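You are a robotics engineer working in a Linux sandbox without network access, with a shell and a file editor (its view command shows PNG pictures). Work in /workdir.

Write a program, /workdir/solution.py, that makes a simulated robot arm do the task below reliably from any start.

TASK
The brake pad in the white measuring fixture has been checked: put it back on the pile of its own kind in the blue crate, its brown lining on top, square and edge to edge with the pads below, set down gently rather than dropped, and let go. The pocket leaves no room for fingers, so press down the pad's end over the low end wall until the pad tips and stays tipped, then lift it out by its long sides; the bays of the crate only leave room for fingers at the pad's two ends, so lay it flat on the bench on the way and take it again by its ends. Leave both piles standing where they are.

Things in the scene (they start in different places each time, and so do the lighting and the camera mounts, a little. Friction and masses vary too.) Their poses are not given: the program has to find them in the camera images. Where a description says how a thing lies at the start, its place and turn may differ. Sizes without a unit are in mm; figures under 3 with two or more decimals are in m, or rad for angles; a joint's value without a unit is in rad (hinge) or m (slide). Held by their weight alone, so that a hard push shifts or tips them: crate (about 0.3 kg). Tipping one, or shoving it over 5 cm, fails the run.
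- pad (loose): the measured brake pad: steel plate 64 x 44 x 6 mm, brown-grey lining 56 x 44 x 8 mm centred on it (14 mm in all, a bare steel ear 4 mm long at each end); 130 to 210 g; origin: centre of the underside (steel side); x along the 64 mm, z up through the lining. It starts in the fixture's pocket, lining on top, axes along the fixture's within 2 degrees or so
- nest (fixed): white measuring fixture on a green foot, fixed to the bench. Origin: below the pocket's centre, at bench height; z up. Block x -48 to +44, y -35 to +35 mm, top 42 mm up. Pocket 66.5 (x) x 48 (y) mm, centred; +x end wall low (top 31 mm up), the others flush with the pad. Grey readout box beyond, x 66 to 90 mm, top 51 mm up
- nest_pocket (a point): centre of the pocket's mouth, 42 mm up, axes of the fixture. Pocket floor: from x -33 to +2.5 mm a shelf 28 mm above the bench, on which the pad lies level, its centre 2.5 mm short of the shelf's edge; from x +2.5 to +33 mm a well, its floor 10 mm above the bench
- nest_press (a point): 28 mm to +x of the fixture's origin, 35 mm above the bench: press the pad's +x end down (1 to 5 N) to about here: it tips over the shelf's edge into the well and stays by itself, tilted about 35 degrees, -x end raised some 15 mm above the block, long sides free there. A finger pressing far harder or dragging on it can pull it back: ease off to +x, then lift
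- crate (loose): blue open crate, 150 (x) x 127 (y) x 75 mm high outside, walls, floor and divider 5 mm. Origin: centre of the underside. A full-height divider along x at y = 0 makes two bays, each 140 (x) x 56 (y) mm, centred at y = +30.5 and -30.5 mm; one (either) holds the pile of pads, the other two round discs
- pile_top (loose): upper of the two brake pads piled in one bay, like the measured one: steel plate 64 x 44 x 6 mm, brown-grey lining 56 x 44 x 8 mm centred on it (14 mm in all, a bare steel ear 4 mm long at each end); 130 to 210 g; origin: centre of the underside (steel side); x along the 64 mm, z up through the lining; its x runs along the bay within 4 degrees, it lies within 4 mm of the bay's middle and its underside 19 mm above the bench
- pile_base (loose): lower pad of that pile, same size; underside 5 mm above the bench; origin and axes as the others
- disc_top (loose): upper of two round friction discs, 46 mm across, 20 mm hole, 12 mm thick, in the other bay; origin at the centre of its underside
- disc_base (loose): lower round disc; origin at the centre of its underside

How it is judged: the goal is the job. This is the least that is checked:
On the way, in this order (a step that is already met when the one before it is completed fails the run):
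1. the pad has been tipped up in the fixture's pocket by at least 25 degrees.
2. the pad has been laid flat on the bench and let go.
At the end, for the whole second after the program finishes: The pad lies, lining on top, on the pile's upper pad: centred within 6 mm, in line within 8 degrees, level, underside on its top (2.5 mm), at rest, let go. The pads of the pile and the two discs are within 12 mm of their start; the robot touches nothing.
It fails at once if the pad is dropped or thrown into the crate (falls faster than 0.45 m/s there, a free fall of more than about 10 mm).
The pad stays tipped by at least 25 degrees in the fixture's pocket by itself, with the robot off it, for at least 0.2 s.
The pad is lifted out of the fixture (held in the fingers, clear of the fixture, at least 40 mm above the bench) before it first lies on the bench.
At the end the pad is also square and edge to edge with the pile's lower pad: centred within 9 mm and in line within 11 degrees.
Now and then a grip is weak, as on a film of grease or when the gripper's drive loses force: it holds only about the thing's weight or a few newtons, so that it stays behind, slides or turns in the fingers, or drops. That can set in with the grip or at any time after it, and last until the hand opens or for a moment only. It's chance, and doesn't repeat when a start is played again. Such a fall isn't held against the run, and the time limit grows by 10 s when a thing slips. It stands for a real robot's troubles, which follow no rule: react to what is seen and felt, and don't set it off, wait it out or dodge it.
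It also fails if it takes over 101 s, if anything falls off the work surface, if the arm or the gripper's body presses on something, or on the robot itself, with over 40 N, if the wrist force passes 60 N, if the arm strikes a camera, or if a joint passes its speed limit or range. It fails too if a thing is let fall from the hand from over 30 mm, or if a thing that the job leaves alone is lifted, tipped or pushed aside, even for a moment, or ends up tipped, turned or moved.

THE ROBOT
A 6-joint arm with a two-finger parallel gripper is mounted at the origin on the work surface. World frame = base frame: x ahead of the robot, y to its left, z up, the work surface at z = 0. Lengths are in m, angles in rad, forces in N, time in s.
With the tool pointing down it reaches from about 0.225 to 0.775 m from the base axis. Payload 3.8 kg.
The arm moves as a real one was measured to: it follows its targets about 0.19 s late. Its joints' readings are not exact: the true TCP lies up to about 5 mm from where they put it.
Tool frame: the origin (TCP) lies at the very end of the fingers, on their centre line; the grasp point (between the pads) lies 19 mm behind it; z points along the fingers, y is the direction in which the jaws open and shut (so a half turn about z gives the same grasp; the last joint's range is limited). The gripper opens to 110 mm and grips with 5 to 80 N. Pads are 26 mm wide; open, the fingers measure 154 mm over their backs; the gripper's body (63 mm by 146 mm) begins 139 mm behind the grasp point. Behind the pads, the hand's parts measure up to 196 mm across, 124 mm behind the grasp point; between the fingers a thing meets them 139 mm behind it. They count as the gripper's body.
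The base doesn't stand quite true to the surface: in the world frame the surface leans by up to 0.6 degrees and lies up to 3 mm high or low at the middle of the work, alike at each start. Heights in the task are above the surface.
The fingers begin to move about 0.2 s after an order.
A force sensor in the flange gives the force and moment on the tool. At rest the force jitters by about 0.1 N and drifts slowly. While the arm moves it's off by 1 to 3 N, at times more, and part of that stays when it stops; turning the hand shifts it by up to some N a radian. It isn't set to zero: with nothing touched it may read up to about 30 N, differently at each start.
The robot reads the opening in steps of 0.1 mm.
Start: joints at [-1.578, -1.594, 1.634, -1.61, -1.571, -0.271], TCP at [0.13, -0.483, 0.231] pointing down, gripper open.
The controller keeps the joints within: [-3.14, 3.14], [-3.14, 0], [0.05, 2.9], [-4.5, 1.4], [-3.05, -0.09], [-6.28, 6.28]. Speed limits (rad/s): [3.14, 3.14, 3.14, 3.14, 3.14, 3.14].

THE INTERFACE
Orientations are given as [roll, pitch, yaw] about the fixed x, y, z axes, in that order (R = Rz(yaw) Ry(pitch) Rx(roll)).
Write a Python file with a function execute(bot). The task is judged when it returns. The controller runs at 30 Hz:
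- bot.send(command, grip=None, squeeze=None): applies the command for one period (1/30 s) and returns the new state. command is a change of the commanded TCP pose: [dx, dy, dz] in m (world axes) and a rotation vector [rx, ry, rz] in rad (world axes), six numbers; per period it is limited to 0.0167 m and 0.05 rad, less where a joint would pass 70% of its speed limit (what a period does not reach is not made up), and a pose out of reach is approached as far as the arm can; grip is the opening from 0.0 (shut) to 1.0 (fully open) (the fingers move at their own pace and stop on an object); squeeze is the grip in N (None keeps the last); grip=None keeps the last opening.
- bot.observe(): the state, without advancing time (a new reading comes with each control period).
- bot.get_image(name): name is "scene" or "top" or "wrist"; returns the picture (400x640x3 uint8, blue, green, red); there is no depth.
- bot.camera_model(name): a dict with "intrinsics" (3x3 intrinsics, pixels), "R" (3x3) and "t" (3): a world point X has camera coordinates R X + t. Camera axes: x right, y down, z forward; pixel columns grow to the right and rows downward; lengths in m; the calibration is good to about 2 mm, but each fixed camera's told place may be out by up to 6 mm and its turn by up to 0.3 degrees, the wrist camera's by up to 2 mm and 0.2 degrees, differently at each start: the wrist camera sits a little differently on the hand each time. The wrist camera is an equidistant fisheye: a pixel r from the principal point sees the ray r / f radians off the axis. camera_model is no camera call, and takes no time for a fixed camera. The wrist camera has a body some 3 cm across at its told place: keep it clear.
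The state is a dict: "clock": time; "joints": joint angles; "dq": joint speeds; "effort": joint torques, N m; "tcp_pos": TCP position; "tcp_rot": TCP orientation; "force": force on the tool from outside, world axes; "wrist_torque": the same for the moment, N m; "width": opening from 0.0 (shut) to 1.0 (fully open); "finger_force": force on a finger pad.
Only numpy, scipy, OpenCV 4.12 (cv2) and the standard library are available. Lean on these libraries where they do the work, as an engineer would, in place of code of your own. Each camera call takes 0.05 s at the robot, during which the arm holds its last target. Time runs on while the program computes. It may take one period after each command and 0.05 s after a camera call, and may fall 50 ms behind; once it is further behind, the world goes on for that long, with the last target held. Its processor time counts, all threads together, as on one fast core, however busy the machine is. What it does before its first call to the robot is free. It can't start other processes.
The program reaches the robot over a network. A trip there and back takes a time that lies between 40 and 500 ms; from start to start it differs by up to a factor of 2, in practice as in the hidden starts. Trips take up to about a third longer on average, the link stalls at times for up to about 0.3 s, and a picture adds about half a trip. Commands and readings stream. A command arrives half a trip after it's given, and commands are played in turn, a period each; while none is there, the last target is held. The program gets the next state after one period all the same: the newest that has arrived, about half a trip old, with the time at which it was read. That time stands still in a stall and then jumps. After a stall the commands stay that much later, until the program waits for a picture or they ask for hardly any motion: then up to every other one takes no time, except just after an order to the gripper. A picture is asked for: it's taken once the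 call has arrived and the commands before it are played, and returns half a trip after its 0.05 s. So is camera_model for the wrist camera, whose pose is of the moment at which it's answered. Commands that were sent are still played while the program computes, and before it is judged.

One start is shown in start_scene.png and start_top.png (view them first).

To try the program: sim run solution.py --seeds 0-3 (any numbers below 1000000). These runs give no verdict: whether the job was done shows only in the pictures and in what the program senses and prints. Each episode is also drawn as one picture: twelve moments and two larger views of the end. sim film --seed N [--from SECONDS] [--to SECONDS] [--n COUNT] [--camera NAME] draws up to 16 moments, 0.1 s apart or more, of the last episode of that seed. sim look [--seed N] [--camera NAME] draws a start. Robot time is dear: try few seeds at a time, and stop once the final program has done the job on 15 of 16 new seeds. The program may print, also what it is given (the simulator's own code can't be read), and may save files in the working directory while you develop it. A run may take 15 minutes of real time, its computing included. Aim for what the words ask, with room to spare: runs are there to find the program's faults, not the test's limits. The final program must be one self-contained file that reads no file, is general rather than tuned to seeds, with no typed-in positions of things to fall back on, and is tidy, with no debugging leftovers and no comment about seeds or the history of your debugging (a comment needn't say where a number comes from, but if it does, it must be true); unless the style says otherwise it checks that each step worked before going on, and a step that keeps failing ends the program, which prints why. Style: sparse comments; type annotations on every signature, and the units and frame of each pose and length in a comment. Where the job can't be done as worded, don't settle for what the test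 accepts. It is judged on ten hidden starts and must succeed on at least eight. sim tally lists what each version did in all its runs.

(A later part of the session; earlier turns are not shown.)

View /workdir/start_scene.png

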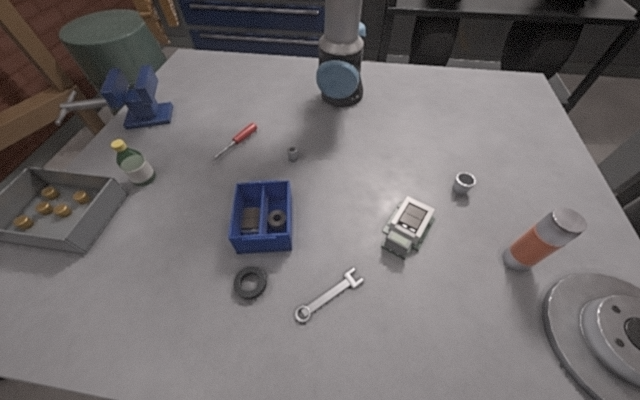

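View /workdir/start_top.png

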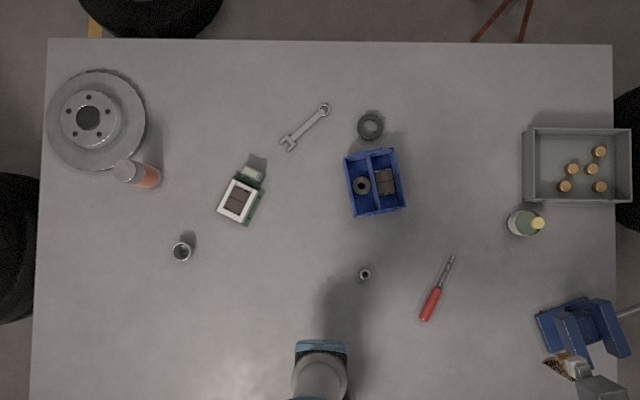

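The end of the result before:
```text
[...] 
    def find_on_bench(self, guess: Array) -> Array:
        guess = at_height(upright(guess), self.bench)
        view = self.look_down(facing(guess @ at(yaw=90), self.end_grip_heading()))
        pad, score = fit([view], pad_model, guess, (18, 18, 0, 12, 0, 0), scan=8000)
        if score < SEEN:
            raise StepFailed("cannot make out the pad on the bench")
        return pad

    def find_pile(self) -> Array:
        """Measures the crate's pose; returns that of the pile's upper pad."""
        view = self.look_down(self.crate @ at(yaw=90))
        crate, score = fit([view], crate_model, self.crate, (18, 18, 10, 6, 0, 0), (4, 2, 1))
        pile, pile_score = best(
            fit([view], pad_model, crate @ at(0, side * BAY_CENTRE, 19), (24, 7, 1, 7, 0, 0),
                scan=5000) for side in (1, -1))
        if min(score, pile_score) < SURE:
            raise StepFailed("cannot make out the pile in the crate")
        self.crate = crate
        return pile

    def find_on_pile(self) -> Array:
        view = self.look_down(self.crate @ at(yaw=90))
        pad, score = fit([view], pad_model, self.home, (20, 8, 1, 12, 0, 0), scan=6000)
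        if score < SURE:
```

```bash
cd /workdir; sim run solution.py --seeds 100-107 | tee out_v1.txt
```

```text
seed 100: ran (49.85 s, 1.97 s of it while the program computed)
  peaks (forces smoothed over 0.04 s; joint_speed as a share of its limit): {'wrist_N': 9.3, 'joint_speed': 0.47}
  printed:
    Done: the pad lies square on the pile.
seed 101: ran (50.82 s, 1.89 s of it while the program computed)
  peaks (forces smoothed over 0.04 s; joint_speed as a share of its limit): {'wrist_N': 9.86, 'joint_speed': 0.38}
  printed:
    Done: the pad lies square on the pile.
seed 102: ran (58.73 s, 2.34 s of it while the program computed)
  peaks (forces smoothed over 0.04 s; joint_speed as a share of its limit): {'wrist_N': 8.1, 'joint_speed': 0.47}
  printed:
    At 21.3 s: bad grip: 40.3 mm at 16 N
    Done: the pad lies square on the pile.
seed 103: ran (50.99 s, 2.12 s of it while the program computed)
  peaks (forces smoothed over 0.04 s; joint_speed as a share of its limit): {'wrist_N': 15.45, 'joint_speed': 0.49}
  printed:
    Done: the pad lies square on the pile.
seed 104: ran (48.74 s, 1.9 s of it while the program computed)
  peaks (forces smoothed over 0.04 s; joint_speed as a share of its limit): {'wrist_N': 8.16, 'joint_speed': 0.47}
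  printed:
    Done: the pad lies square on the pile.
seed 105: ran (49.03 s, 1.97 s of it while the program computed)
  peaks (forces smoothed over 0.04 s; joint_speed as a share of its limit): {'wrist_N': 14.36, 'joint_speed': 0.44}
  printed:
    Done: the pad lies square on the pile.
seed 106: ran (48.93 s, 1.88 s of it while the program computed)
  peaks (forces smoothed over 0.04 s; joint_speed as a share of its limit): {'wrist_N': 10.83, 'joint_speed': 0.62}
  printed:
    Done: the pad lies square on the pile.
seed 107: ran (48.43 s, 1.88 s of it while the program computed)
  peaks (forces smoothed over 0.04 s; joint_speed as a share of its limit): {'wrist_N': 8.42, 'joint_speed': 0.39}
  printed:
    Done: the pad lies square on the pile.
seed 100 drawn, picture: /workdir/pics/film_36_100.png
seed 101 drawn, picture: /workdir/pics/film_36_101.png
seed 102 drawn, picture: /workdir/pics/film_36_102.png
seed 103 drawn, picture: /workdir/pics/film_36_103.png
seed 104 drawn, picture: /workdir/pics/film_36_104.png
seed 105 drawn, picture: /workdir/pics/film_36_105.png
seed 106 drawn, picture: /workdir/pics/film_36_106.png
seed 107 drawn, picture: /workdir/pics/film_36_107.png
8 run
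```

```bash
cd /workdir && md5sum solution.py && cat out_v1.txt | tail -80 && sim run solution.py --seeds 108-115 > out_v2.txt 2>&1; cat out_v2.txt
```

```text
93368007b4d9d52fa3a5d241041a807c  solution.py
seed 100: ran (49.85 s, 1.97 s of it while the program computed)
  peaks (forces smoothed over 0.04 s; joint_speed as a share of its limit): {'wrist_N': 9.3, 'joint_speed': 0.47}
  printed:
    Done: the pad lies square on the pile.
seed 101: ran (50.82 s, 1.89 s of it while the program computed)
  peaks (forces smoothed over 0.04 s; joint_speed as a share of its limit): {'wrist_N': 9.86, 'joint_speed': 0.38}
  printed:
    Done: the pad lies square on the pile.
seed 102: ran (58.73 s, 2.34 s of it while the program computed)
  peaks (forces smoothed over 0.04 s; joint_speed as a share of its limit): {'wrist_N': 8.1, 'joint_speed': 0.47}
  printed:
    At 21.3 s: bad grip: 40.3 mm at 16 N
    Done: the pad lies square on the pile.
seed 103: ran (50.99 s, 2.12 s of it while the program computed)
  peaks (forces smoothed over 0.04 s; joint_speed as a share of its limit): {'wrist_N': 15.45, 'joint_speed': 0.49}
  printed:
    Done: the pad lies square on the pile.
seed 104: ran (48.74 s, 1.9 s of it while the program computed)
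  peaks (forces smoothed over 0.04 s; joint_speed as a share of its limit): {'wrist_N': 8.16, 'joint_speed': 0.47}
  printed:
    Done: the pad lies square on the pile.
seed 105: ran (49.03 s, 1.97 s of it while the program computed)
  peaks (forces smoothed over 0.04 s; joint_speed as a share of its limit): {'wrist_N': 14.36, 'joint_speed': 0.44}
  printed:
    Done: the pad lies square on the pile.
seed 106: ran (48.93 s, 1.88 s of it while the program computed)
  peaks (forces smoothed over 0.04 s; joint_speed as a share of its limit): {'wrist_N': 10.83, 'joint_speed': 0.62}
  printed:
    Done: the pad lies square on the pile.
seed 107: ran (48.43 s, 1.88 s of it while the program computed)
  peaks (forces smoothed over 0.04 s; joint_speed as a share of its limit): {'wrist_N': 8.42, 'joint_speed': 0.39}
  printed:
    Done: the pad lies square on the pile.
seed 100 drawn, picture: /workdir/pics/film_36_100.png
seed 101 drawn, picture: /workdir/pics/film_36_101.png
seed 102 drawn, picture: /workdir/pics/film_36_102.png
seed 103 drawn, picture: /workdir/pics/film_36_103.png
seed 104 drawn, picture: /workdir/pics/film_36_104.png
seed 105 drawn, picture: /workdir/pics/film_36_105.png
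seed 106 drawn, picture: /workdir/pics/film_36_106.png
seed 107 drawn, picture: /workdir/pics/film_36_107.png
8 run
seed 108: ran (55.29 s, 2.21 s of it while the program computed)
  peaks (forces smoothed over 0.04 s; joint_speed as a share of its limit): {'wrist_N': 8.04, 'joint_speed': 0.54}
  printed:
    At 36.5 s: bad grip: 61.3 mm at 8 N
    Done: the pad lies square on the pile.
seed 109: ran (52.17 s, 2.18 s of it while the program computed)
  peaks (forces smoothed over 0.04 s; joint_speed as a share of its limit): {'wrist_N': 13.2, 'joint_speed': 0.45}
  printed:
    Done: the pad lies square on the pile.
seed 110: ran (60.89 s, 2.34 s of it while the program computed)
  peaks (forces smoothed over 0.04 s; joint_speed as a share of its limit): {'wrist_N': 10.48, 'joint_speed': 0.39}
  printed:
    At 22.4 s: bad grip: 41.3 mm at 9 N
    Done: the pad lies square on the pile.
seed 111: ran (48.89 s, 1.83 s of it while the program computed)
  peaks (forces smoothed over 0.04 s; joint_speed as a share of its limit): {'wrist_N': 8.88, 'joint_speed': 0.44}
  printed:
    Done: the pad lies square on the pile.
seed 112: ran (49.33 s, 1.83 s of it while the program computed)
  peaks (forces smoothed over 0.04 s; joint_speed as a share of its limit): {'wrist_N': 8.76, 'joint_speed': 0.41}
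  printed:
    Done: the pad lies square on the pile.
seed 113: ran (51.78 s, 1.97 s of it while the program computed)
  peaks (forces smoothed over 0.04 s; joint_speed as a share of its limit): {'wrist_N': 16.76, 'joint_speed': 0.53}
  printed:
    Done: the pad lies square on the pile.
seed 114: ran (49.95 s, 2.12 s of it while the program computed)
  peaks (forces smoothed over 0.04 s; joint_speed as a share of its limit): {'wrist_N': 19.54, 'joint_speed': 0.53}
  printed:
    Done: the pad lies square on the pile.
seed 115: ran (49.19 s, 1.96 s of it while the program computed)
  peaks (forces smoothed over 0.04 s; joint_speed as a share of its limit): {'wrist_N': 12.57, 'joint_speed': 0.39}
  printed:
    Done: the pad lies square on the pile.
seed 108 drawn, picture: /workdir/pics/film_44_108.png
seed 109 drawn, picture: /workdir/pics/film_44_109.png
seed 110 drawn, picture: /workdir/pics/film_44_110.png
seed 111 drawn, picture: /workdir/pics/film_44_111.png
seed 112 drawn, picture: /workdir/pics/film_44_112.png
seed 113 drawn, picture: /workdir/pics/film_44_113.png
seed 114 drawn, picture: /workdir/pics/film_44_114.png
seed 115 drawn, picture: /workdir/pics/film_44_115.png
8 run
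```

```bash
cd /workdir && python3 -c "
import cv2, numpy as np
fs=[f'pics/film_36_{s}.png' for s in range(100,108)]+[f'pics/film_44_{s}.png' for s in range(108,116)]
for k in range(2):
    t=[]
    for f in fs[8*k:8*k+8]:
        im=cv2.imread(f); c=im[675:1125,0:600].copy()
        cv2.putText(c,f[-7:-4],(10,60),0,1,(0,255,255),2); t.append(c)
    t.append(np.zeros_like(t[0]))
    cv2.imwrite(f'end{k}.png',np.vstack([np.hstack(t[i:i+3]) for i in (0,3,6)]))
"; sim tally
```

View /workdir/end0.png

View /workdir/end1.png

```text
versions 1-7: 12 runs
version 8, run_B.py: 1 runs, on seeds 8; peak wrist force 62 N, highest fall 28 mm, largest shift of a thing to be left alone 0 mm
version 9, run_C.py: 1 runs, on seeds 9; peak wrist force 9 N, highest fall 36 mm, largest shift of a thing to be left alone 207 mm
version 10, run_C.py: 1 runs, on seeds 9; peak wrist force 17 N, highest fall 36 mm, largest shift of a thing to be left alone 0 mm
version 11, run_B.py: 1 runs, on seeds 8; peak wrist force 11 N, highest fall 31 mm, largest shift of a thing to be left alone 5 mm
version 12, run_D.py: 1 runs, on seeds 10; peak wrist force 12 N, highest fall 0 mm, largest shift of a thing to be left alone 0 mm
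version 13, run_E.py: 1 runs, on seeds 11; peak wrist force 13 N, highest fall 35 mm, largest shift of a thing to be left alone 0 mm
version 14, run_D.py: 1 runs, on seeds 12; peak wrist force 7 N, highest fall 23 mm, largest shift of a thing to be left alone 0 mm
version 15, run.py: 6 runs, on seeds 13-18; peak wrist force 18 N, highest fall 0 mm, largest shift of a thing to be left alone 0 mm
version 16, run_D.py: 1 runs, on seeds 12; peak wrist force 12 N, highest fall 22 mm, largest shift of a thing to be left alone 0 mm
version 17, run_F.py: 1 runs, on seeds 19; peak wrist force 16 N, highest fall 24 mm, largest shift of a thing to be left alone 1 mm
version 18, run_S.py: 1 runs, on seeds 10; peak wrist force 16 N, highest fall 0 mm, largest shift of a thing to be left alone 0 mm
version 19, solution.py as it stands: 16 runs, on seeds 100-115; peak wrist force 20 N, highest fall 0 mm, largest shift of a thing to be left alone 0 mm
```

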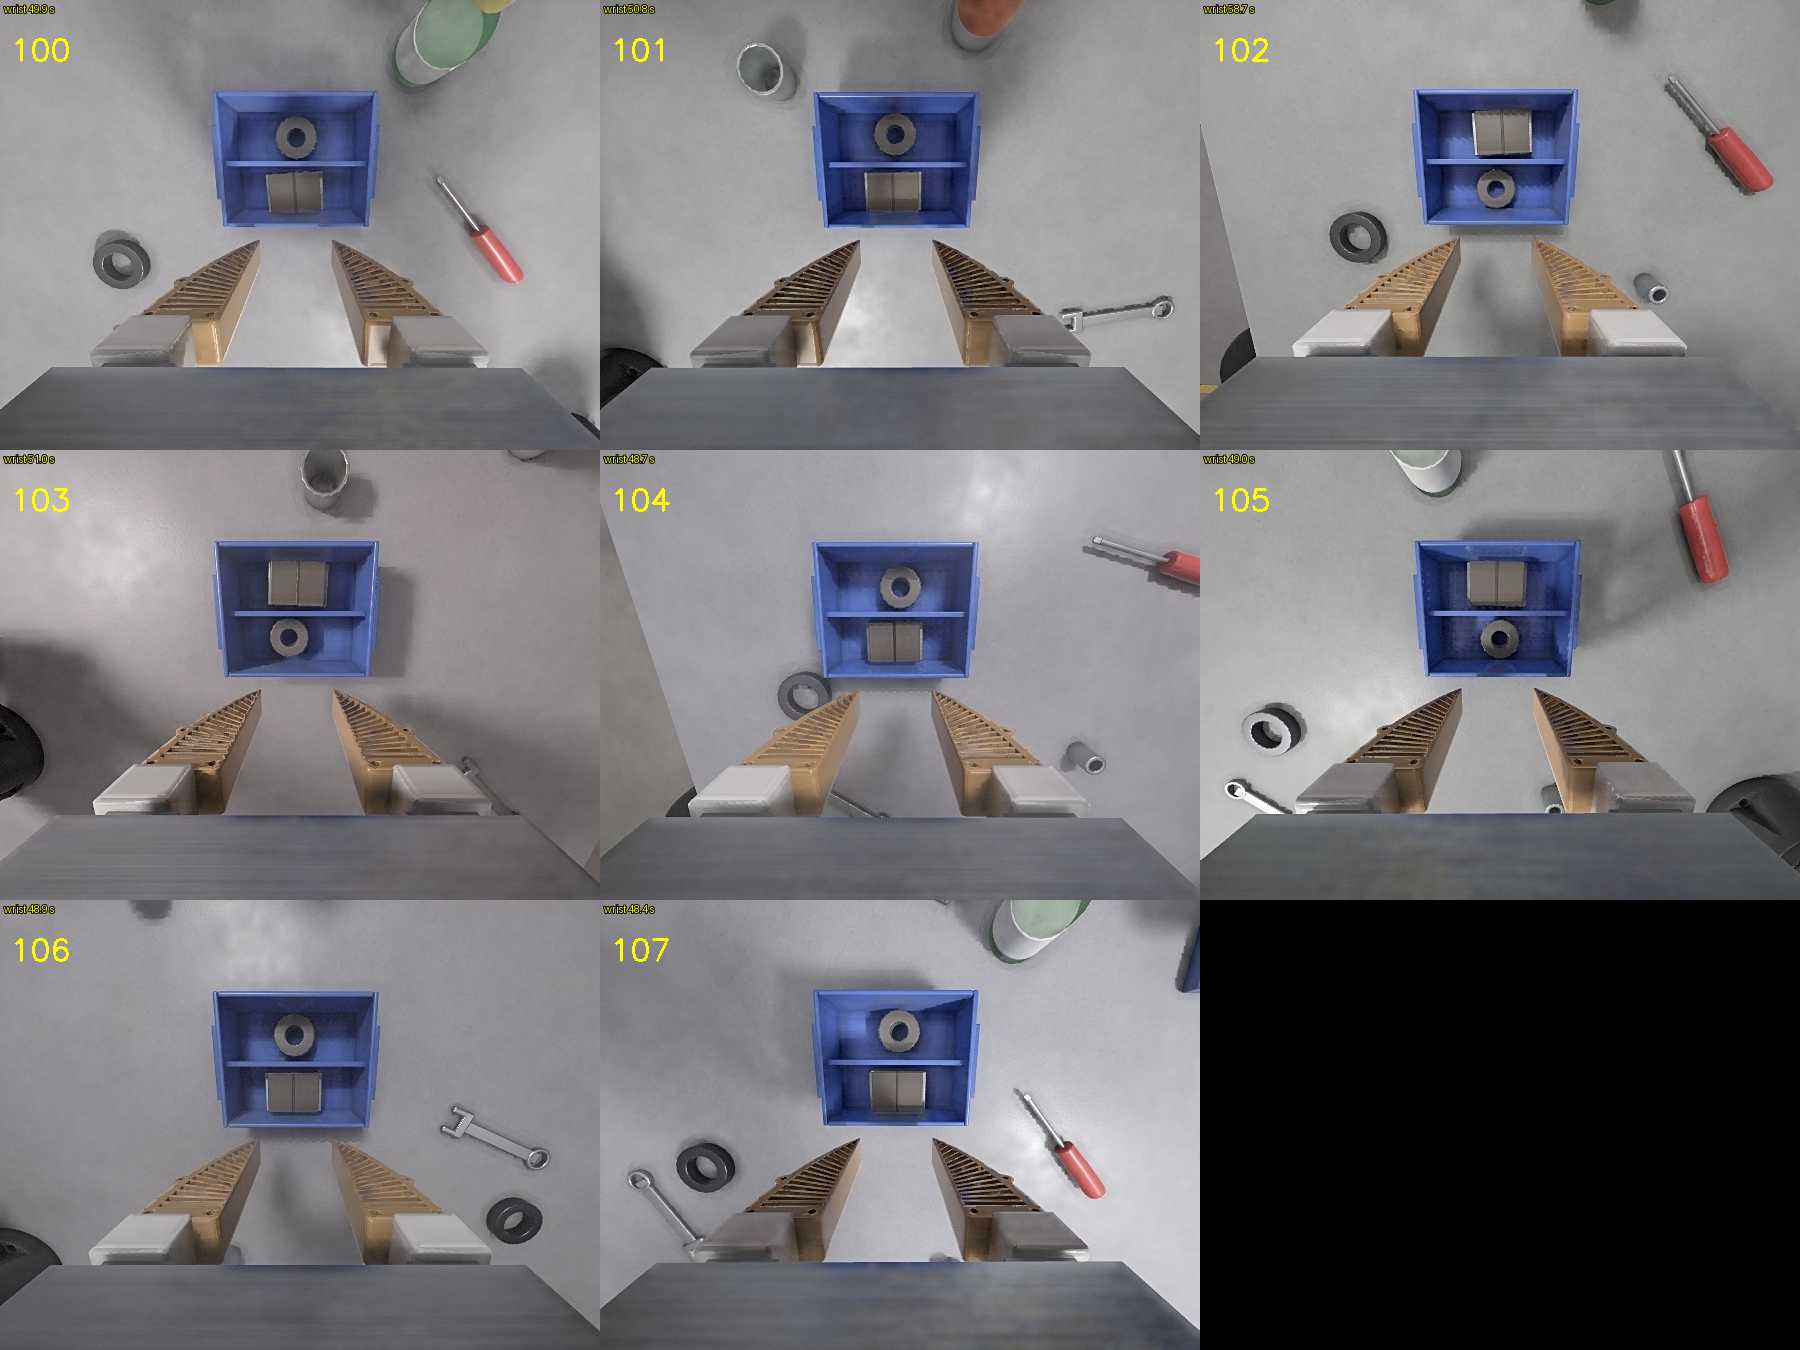

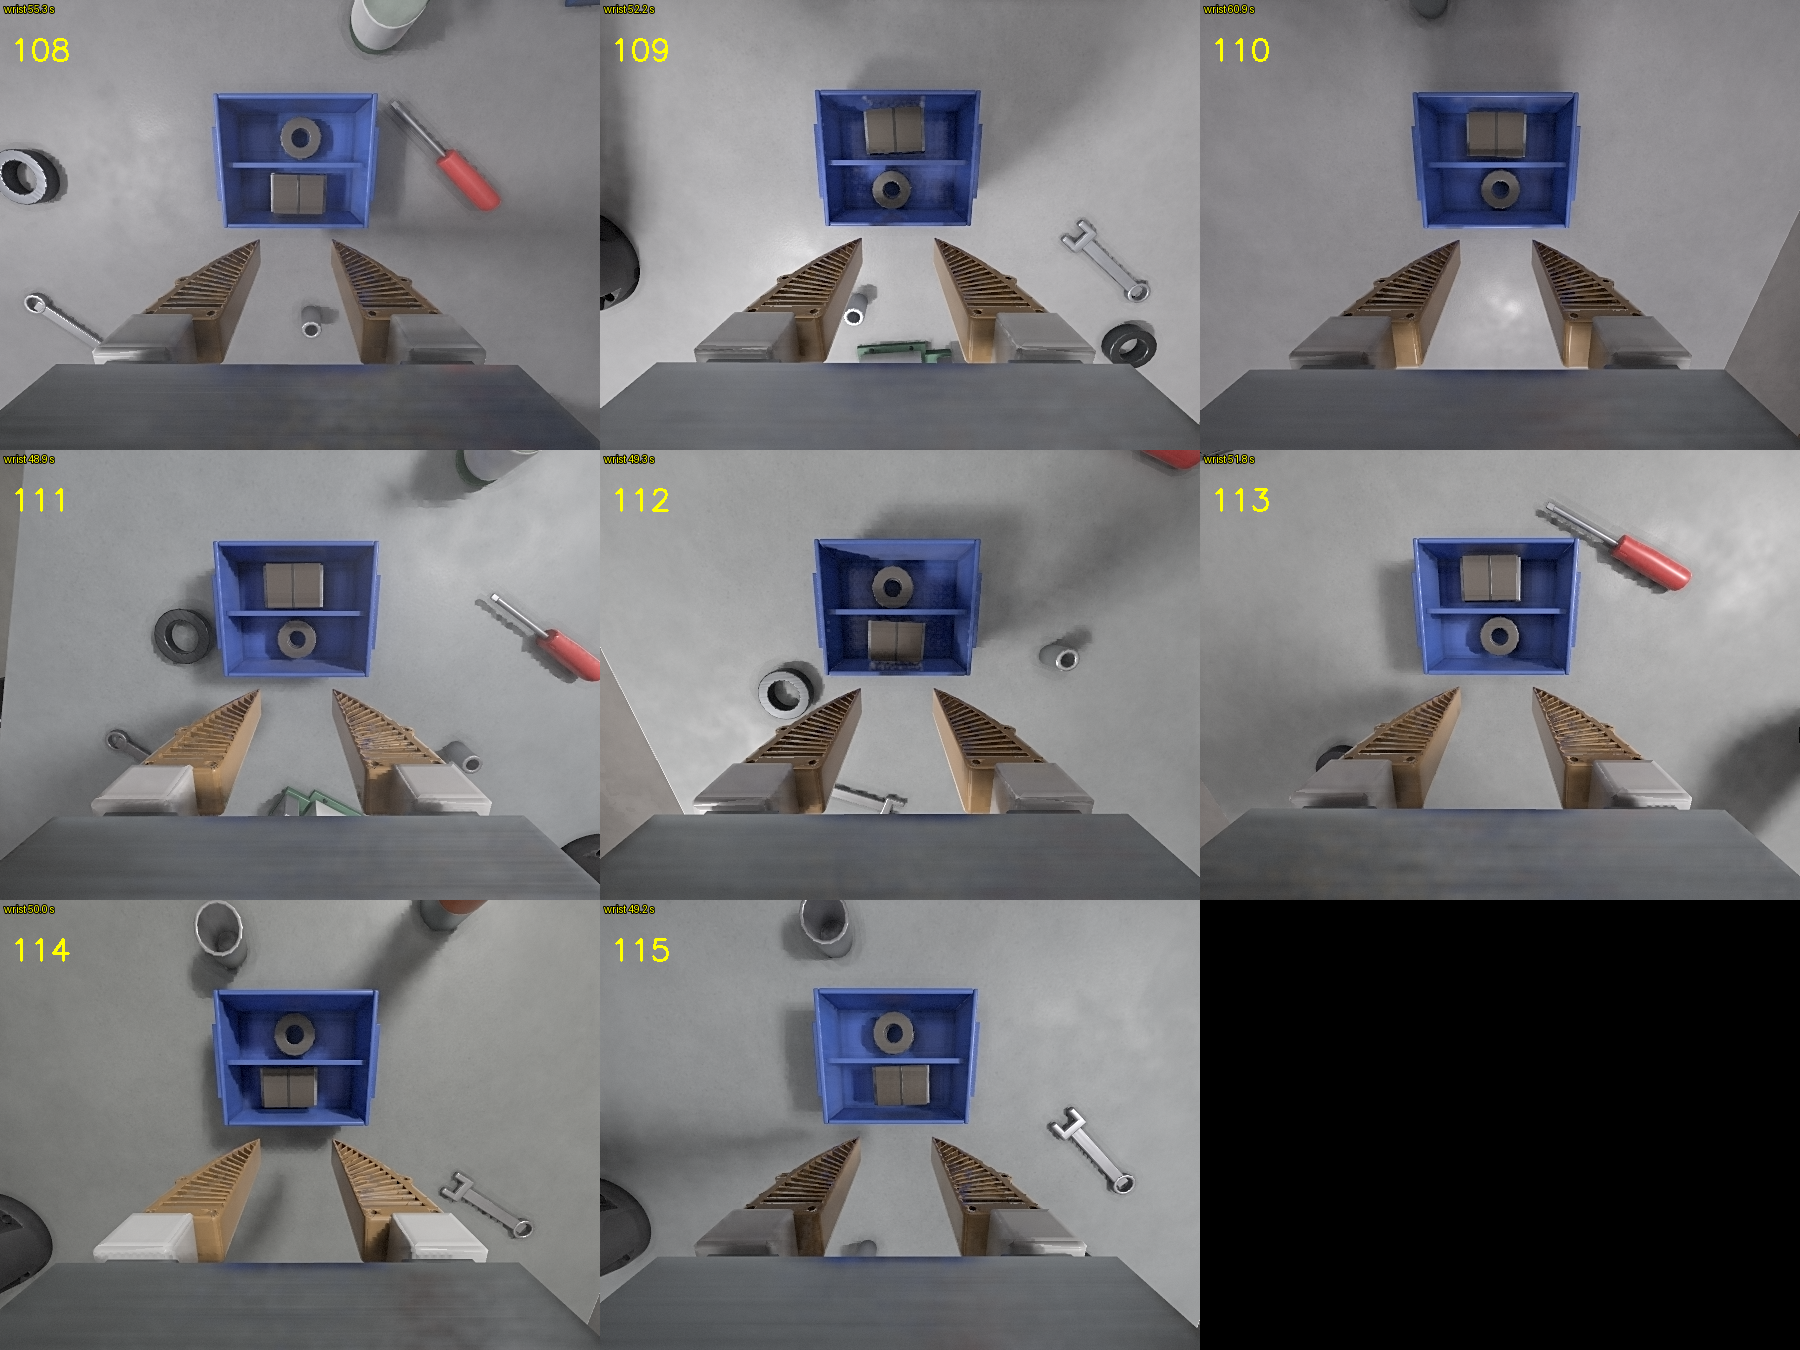

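View /workdir/pics/film_44_110.png

```bash
cd /workdir && md5sum solution.py && grep -nE "seed|open\(|imwrite|np\.save|^import|^from" solution.py
```

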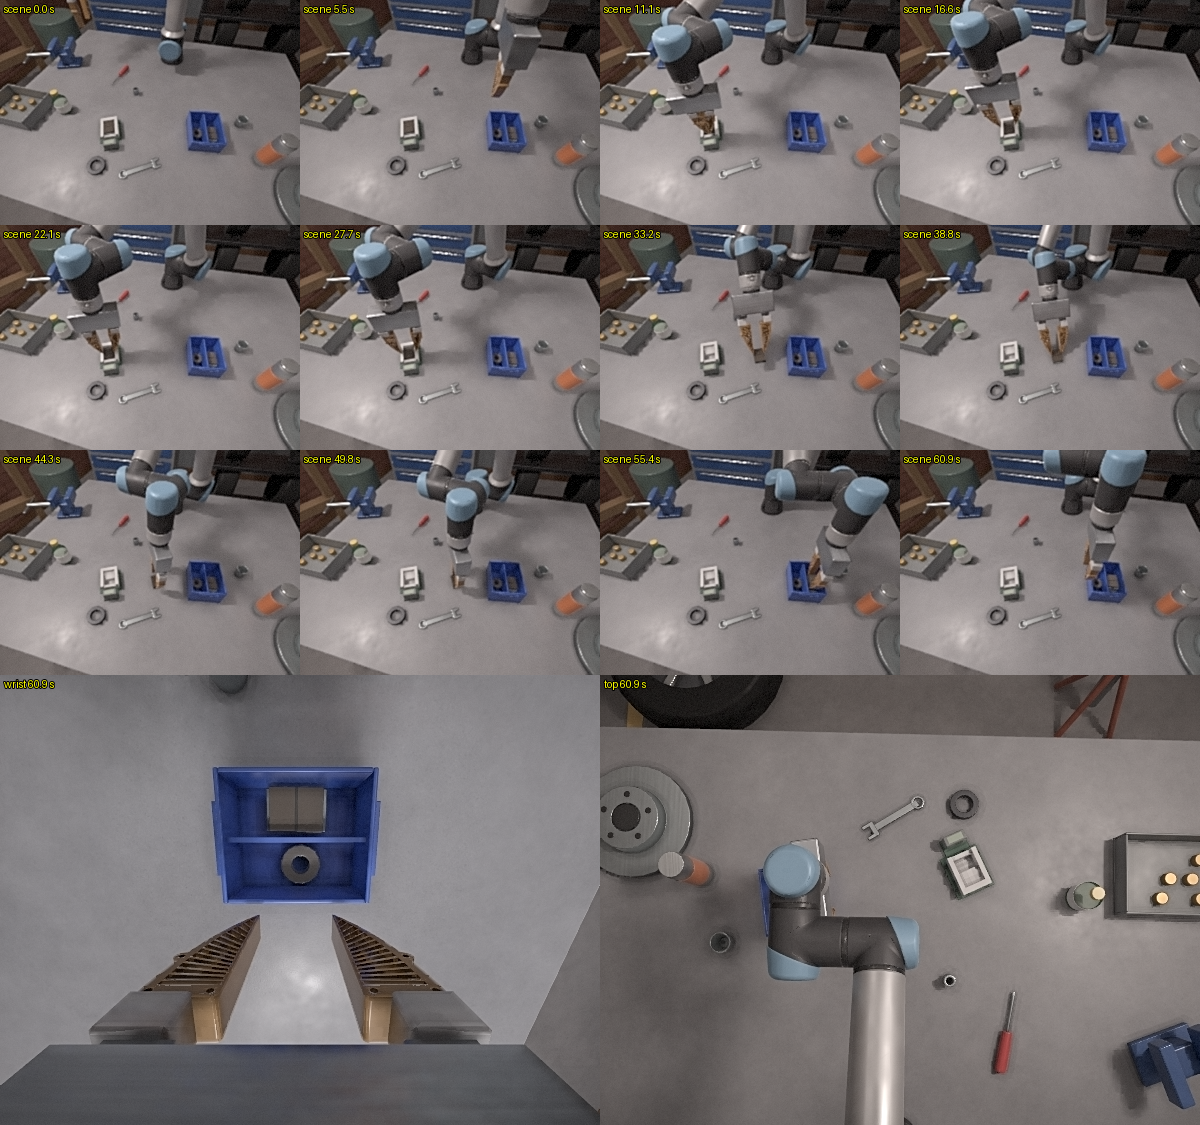

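```text
93368007b4d9d52fa3a5d241041a807c  solution.py
8:from __future__ import annotations
10:from collections import deque
11:from collections.abc import Callable, Iterable, Sequence
12:from contextlib import suppress
13:from dataclasses import dataclass
14:from itertools import product
15:from typing import Any
17:import cv2
18:import numpy as np
19:from scipy.optimize import differential_evolution
20:from scipy.spatial.transform import Rotation
228:            vectorized=True, updating="deferred", seed=0)
```

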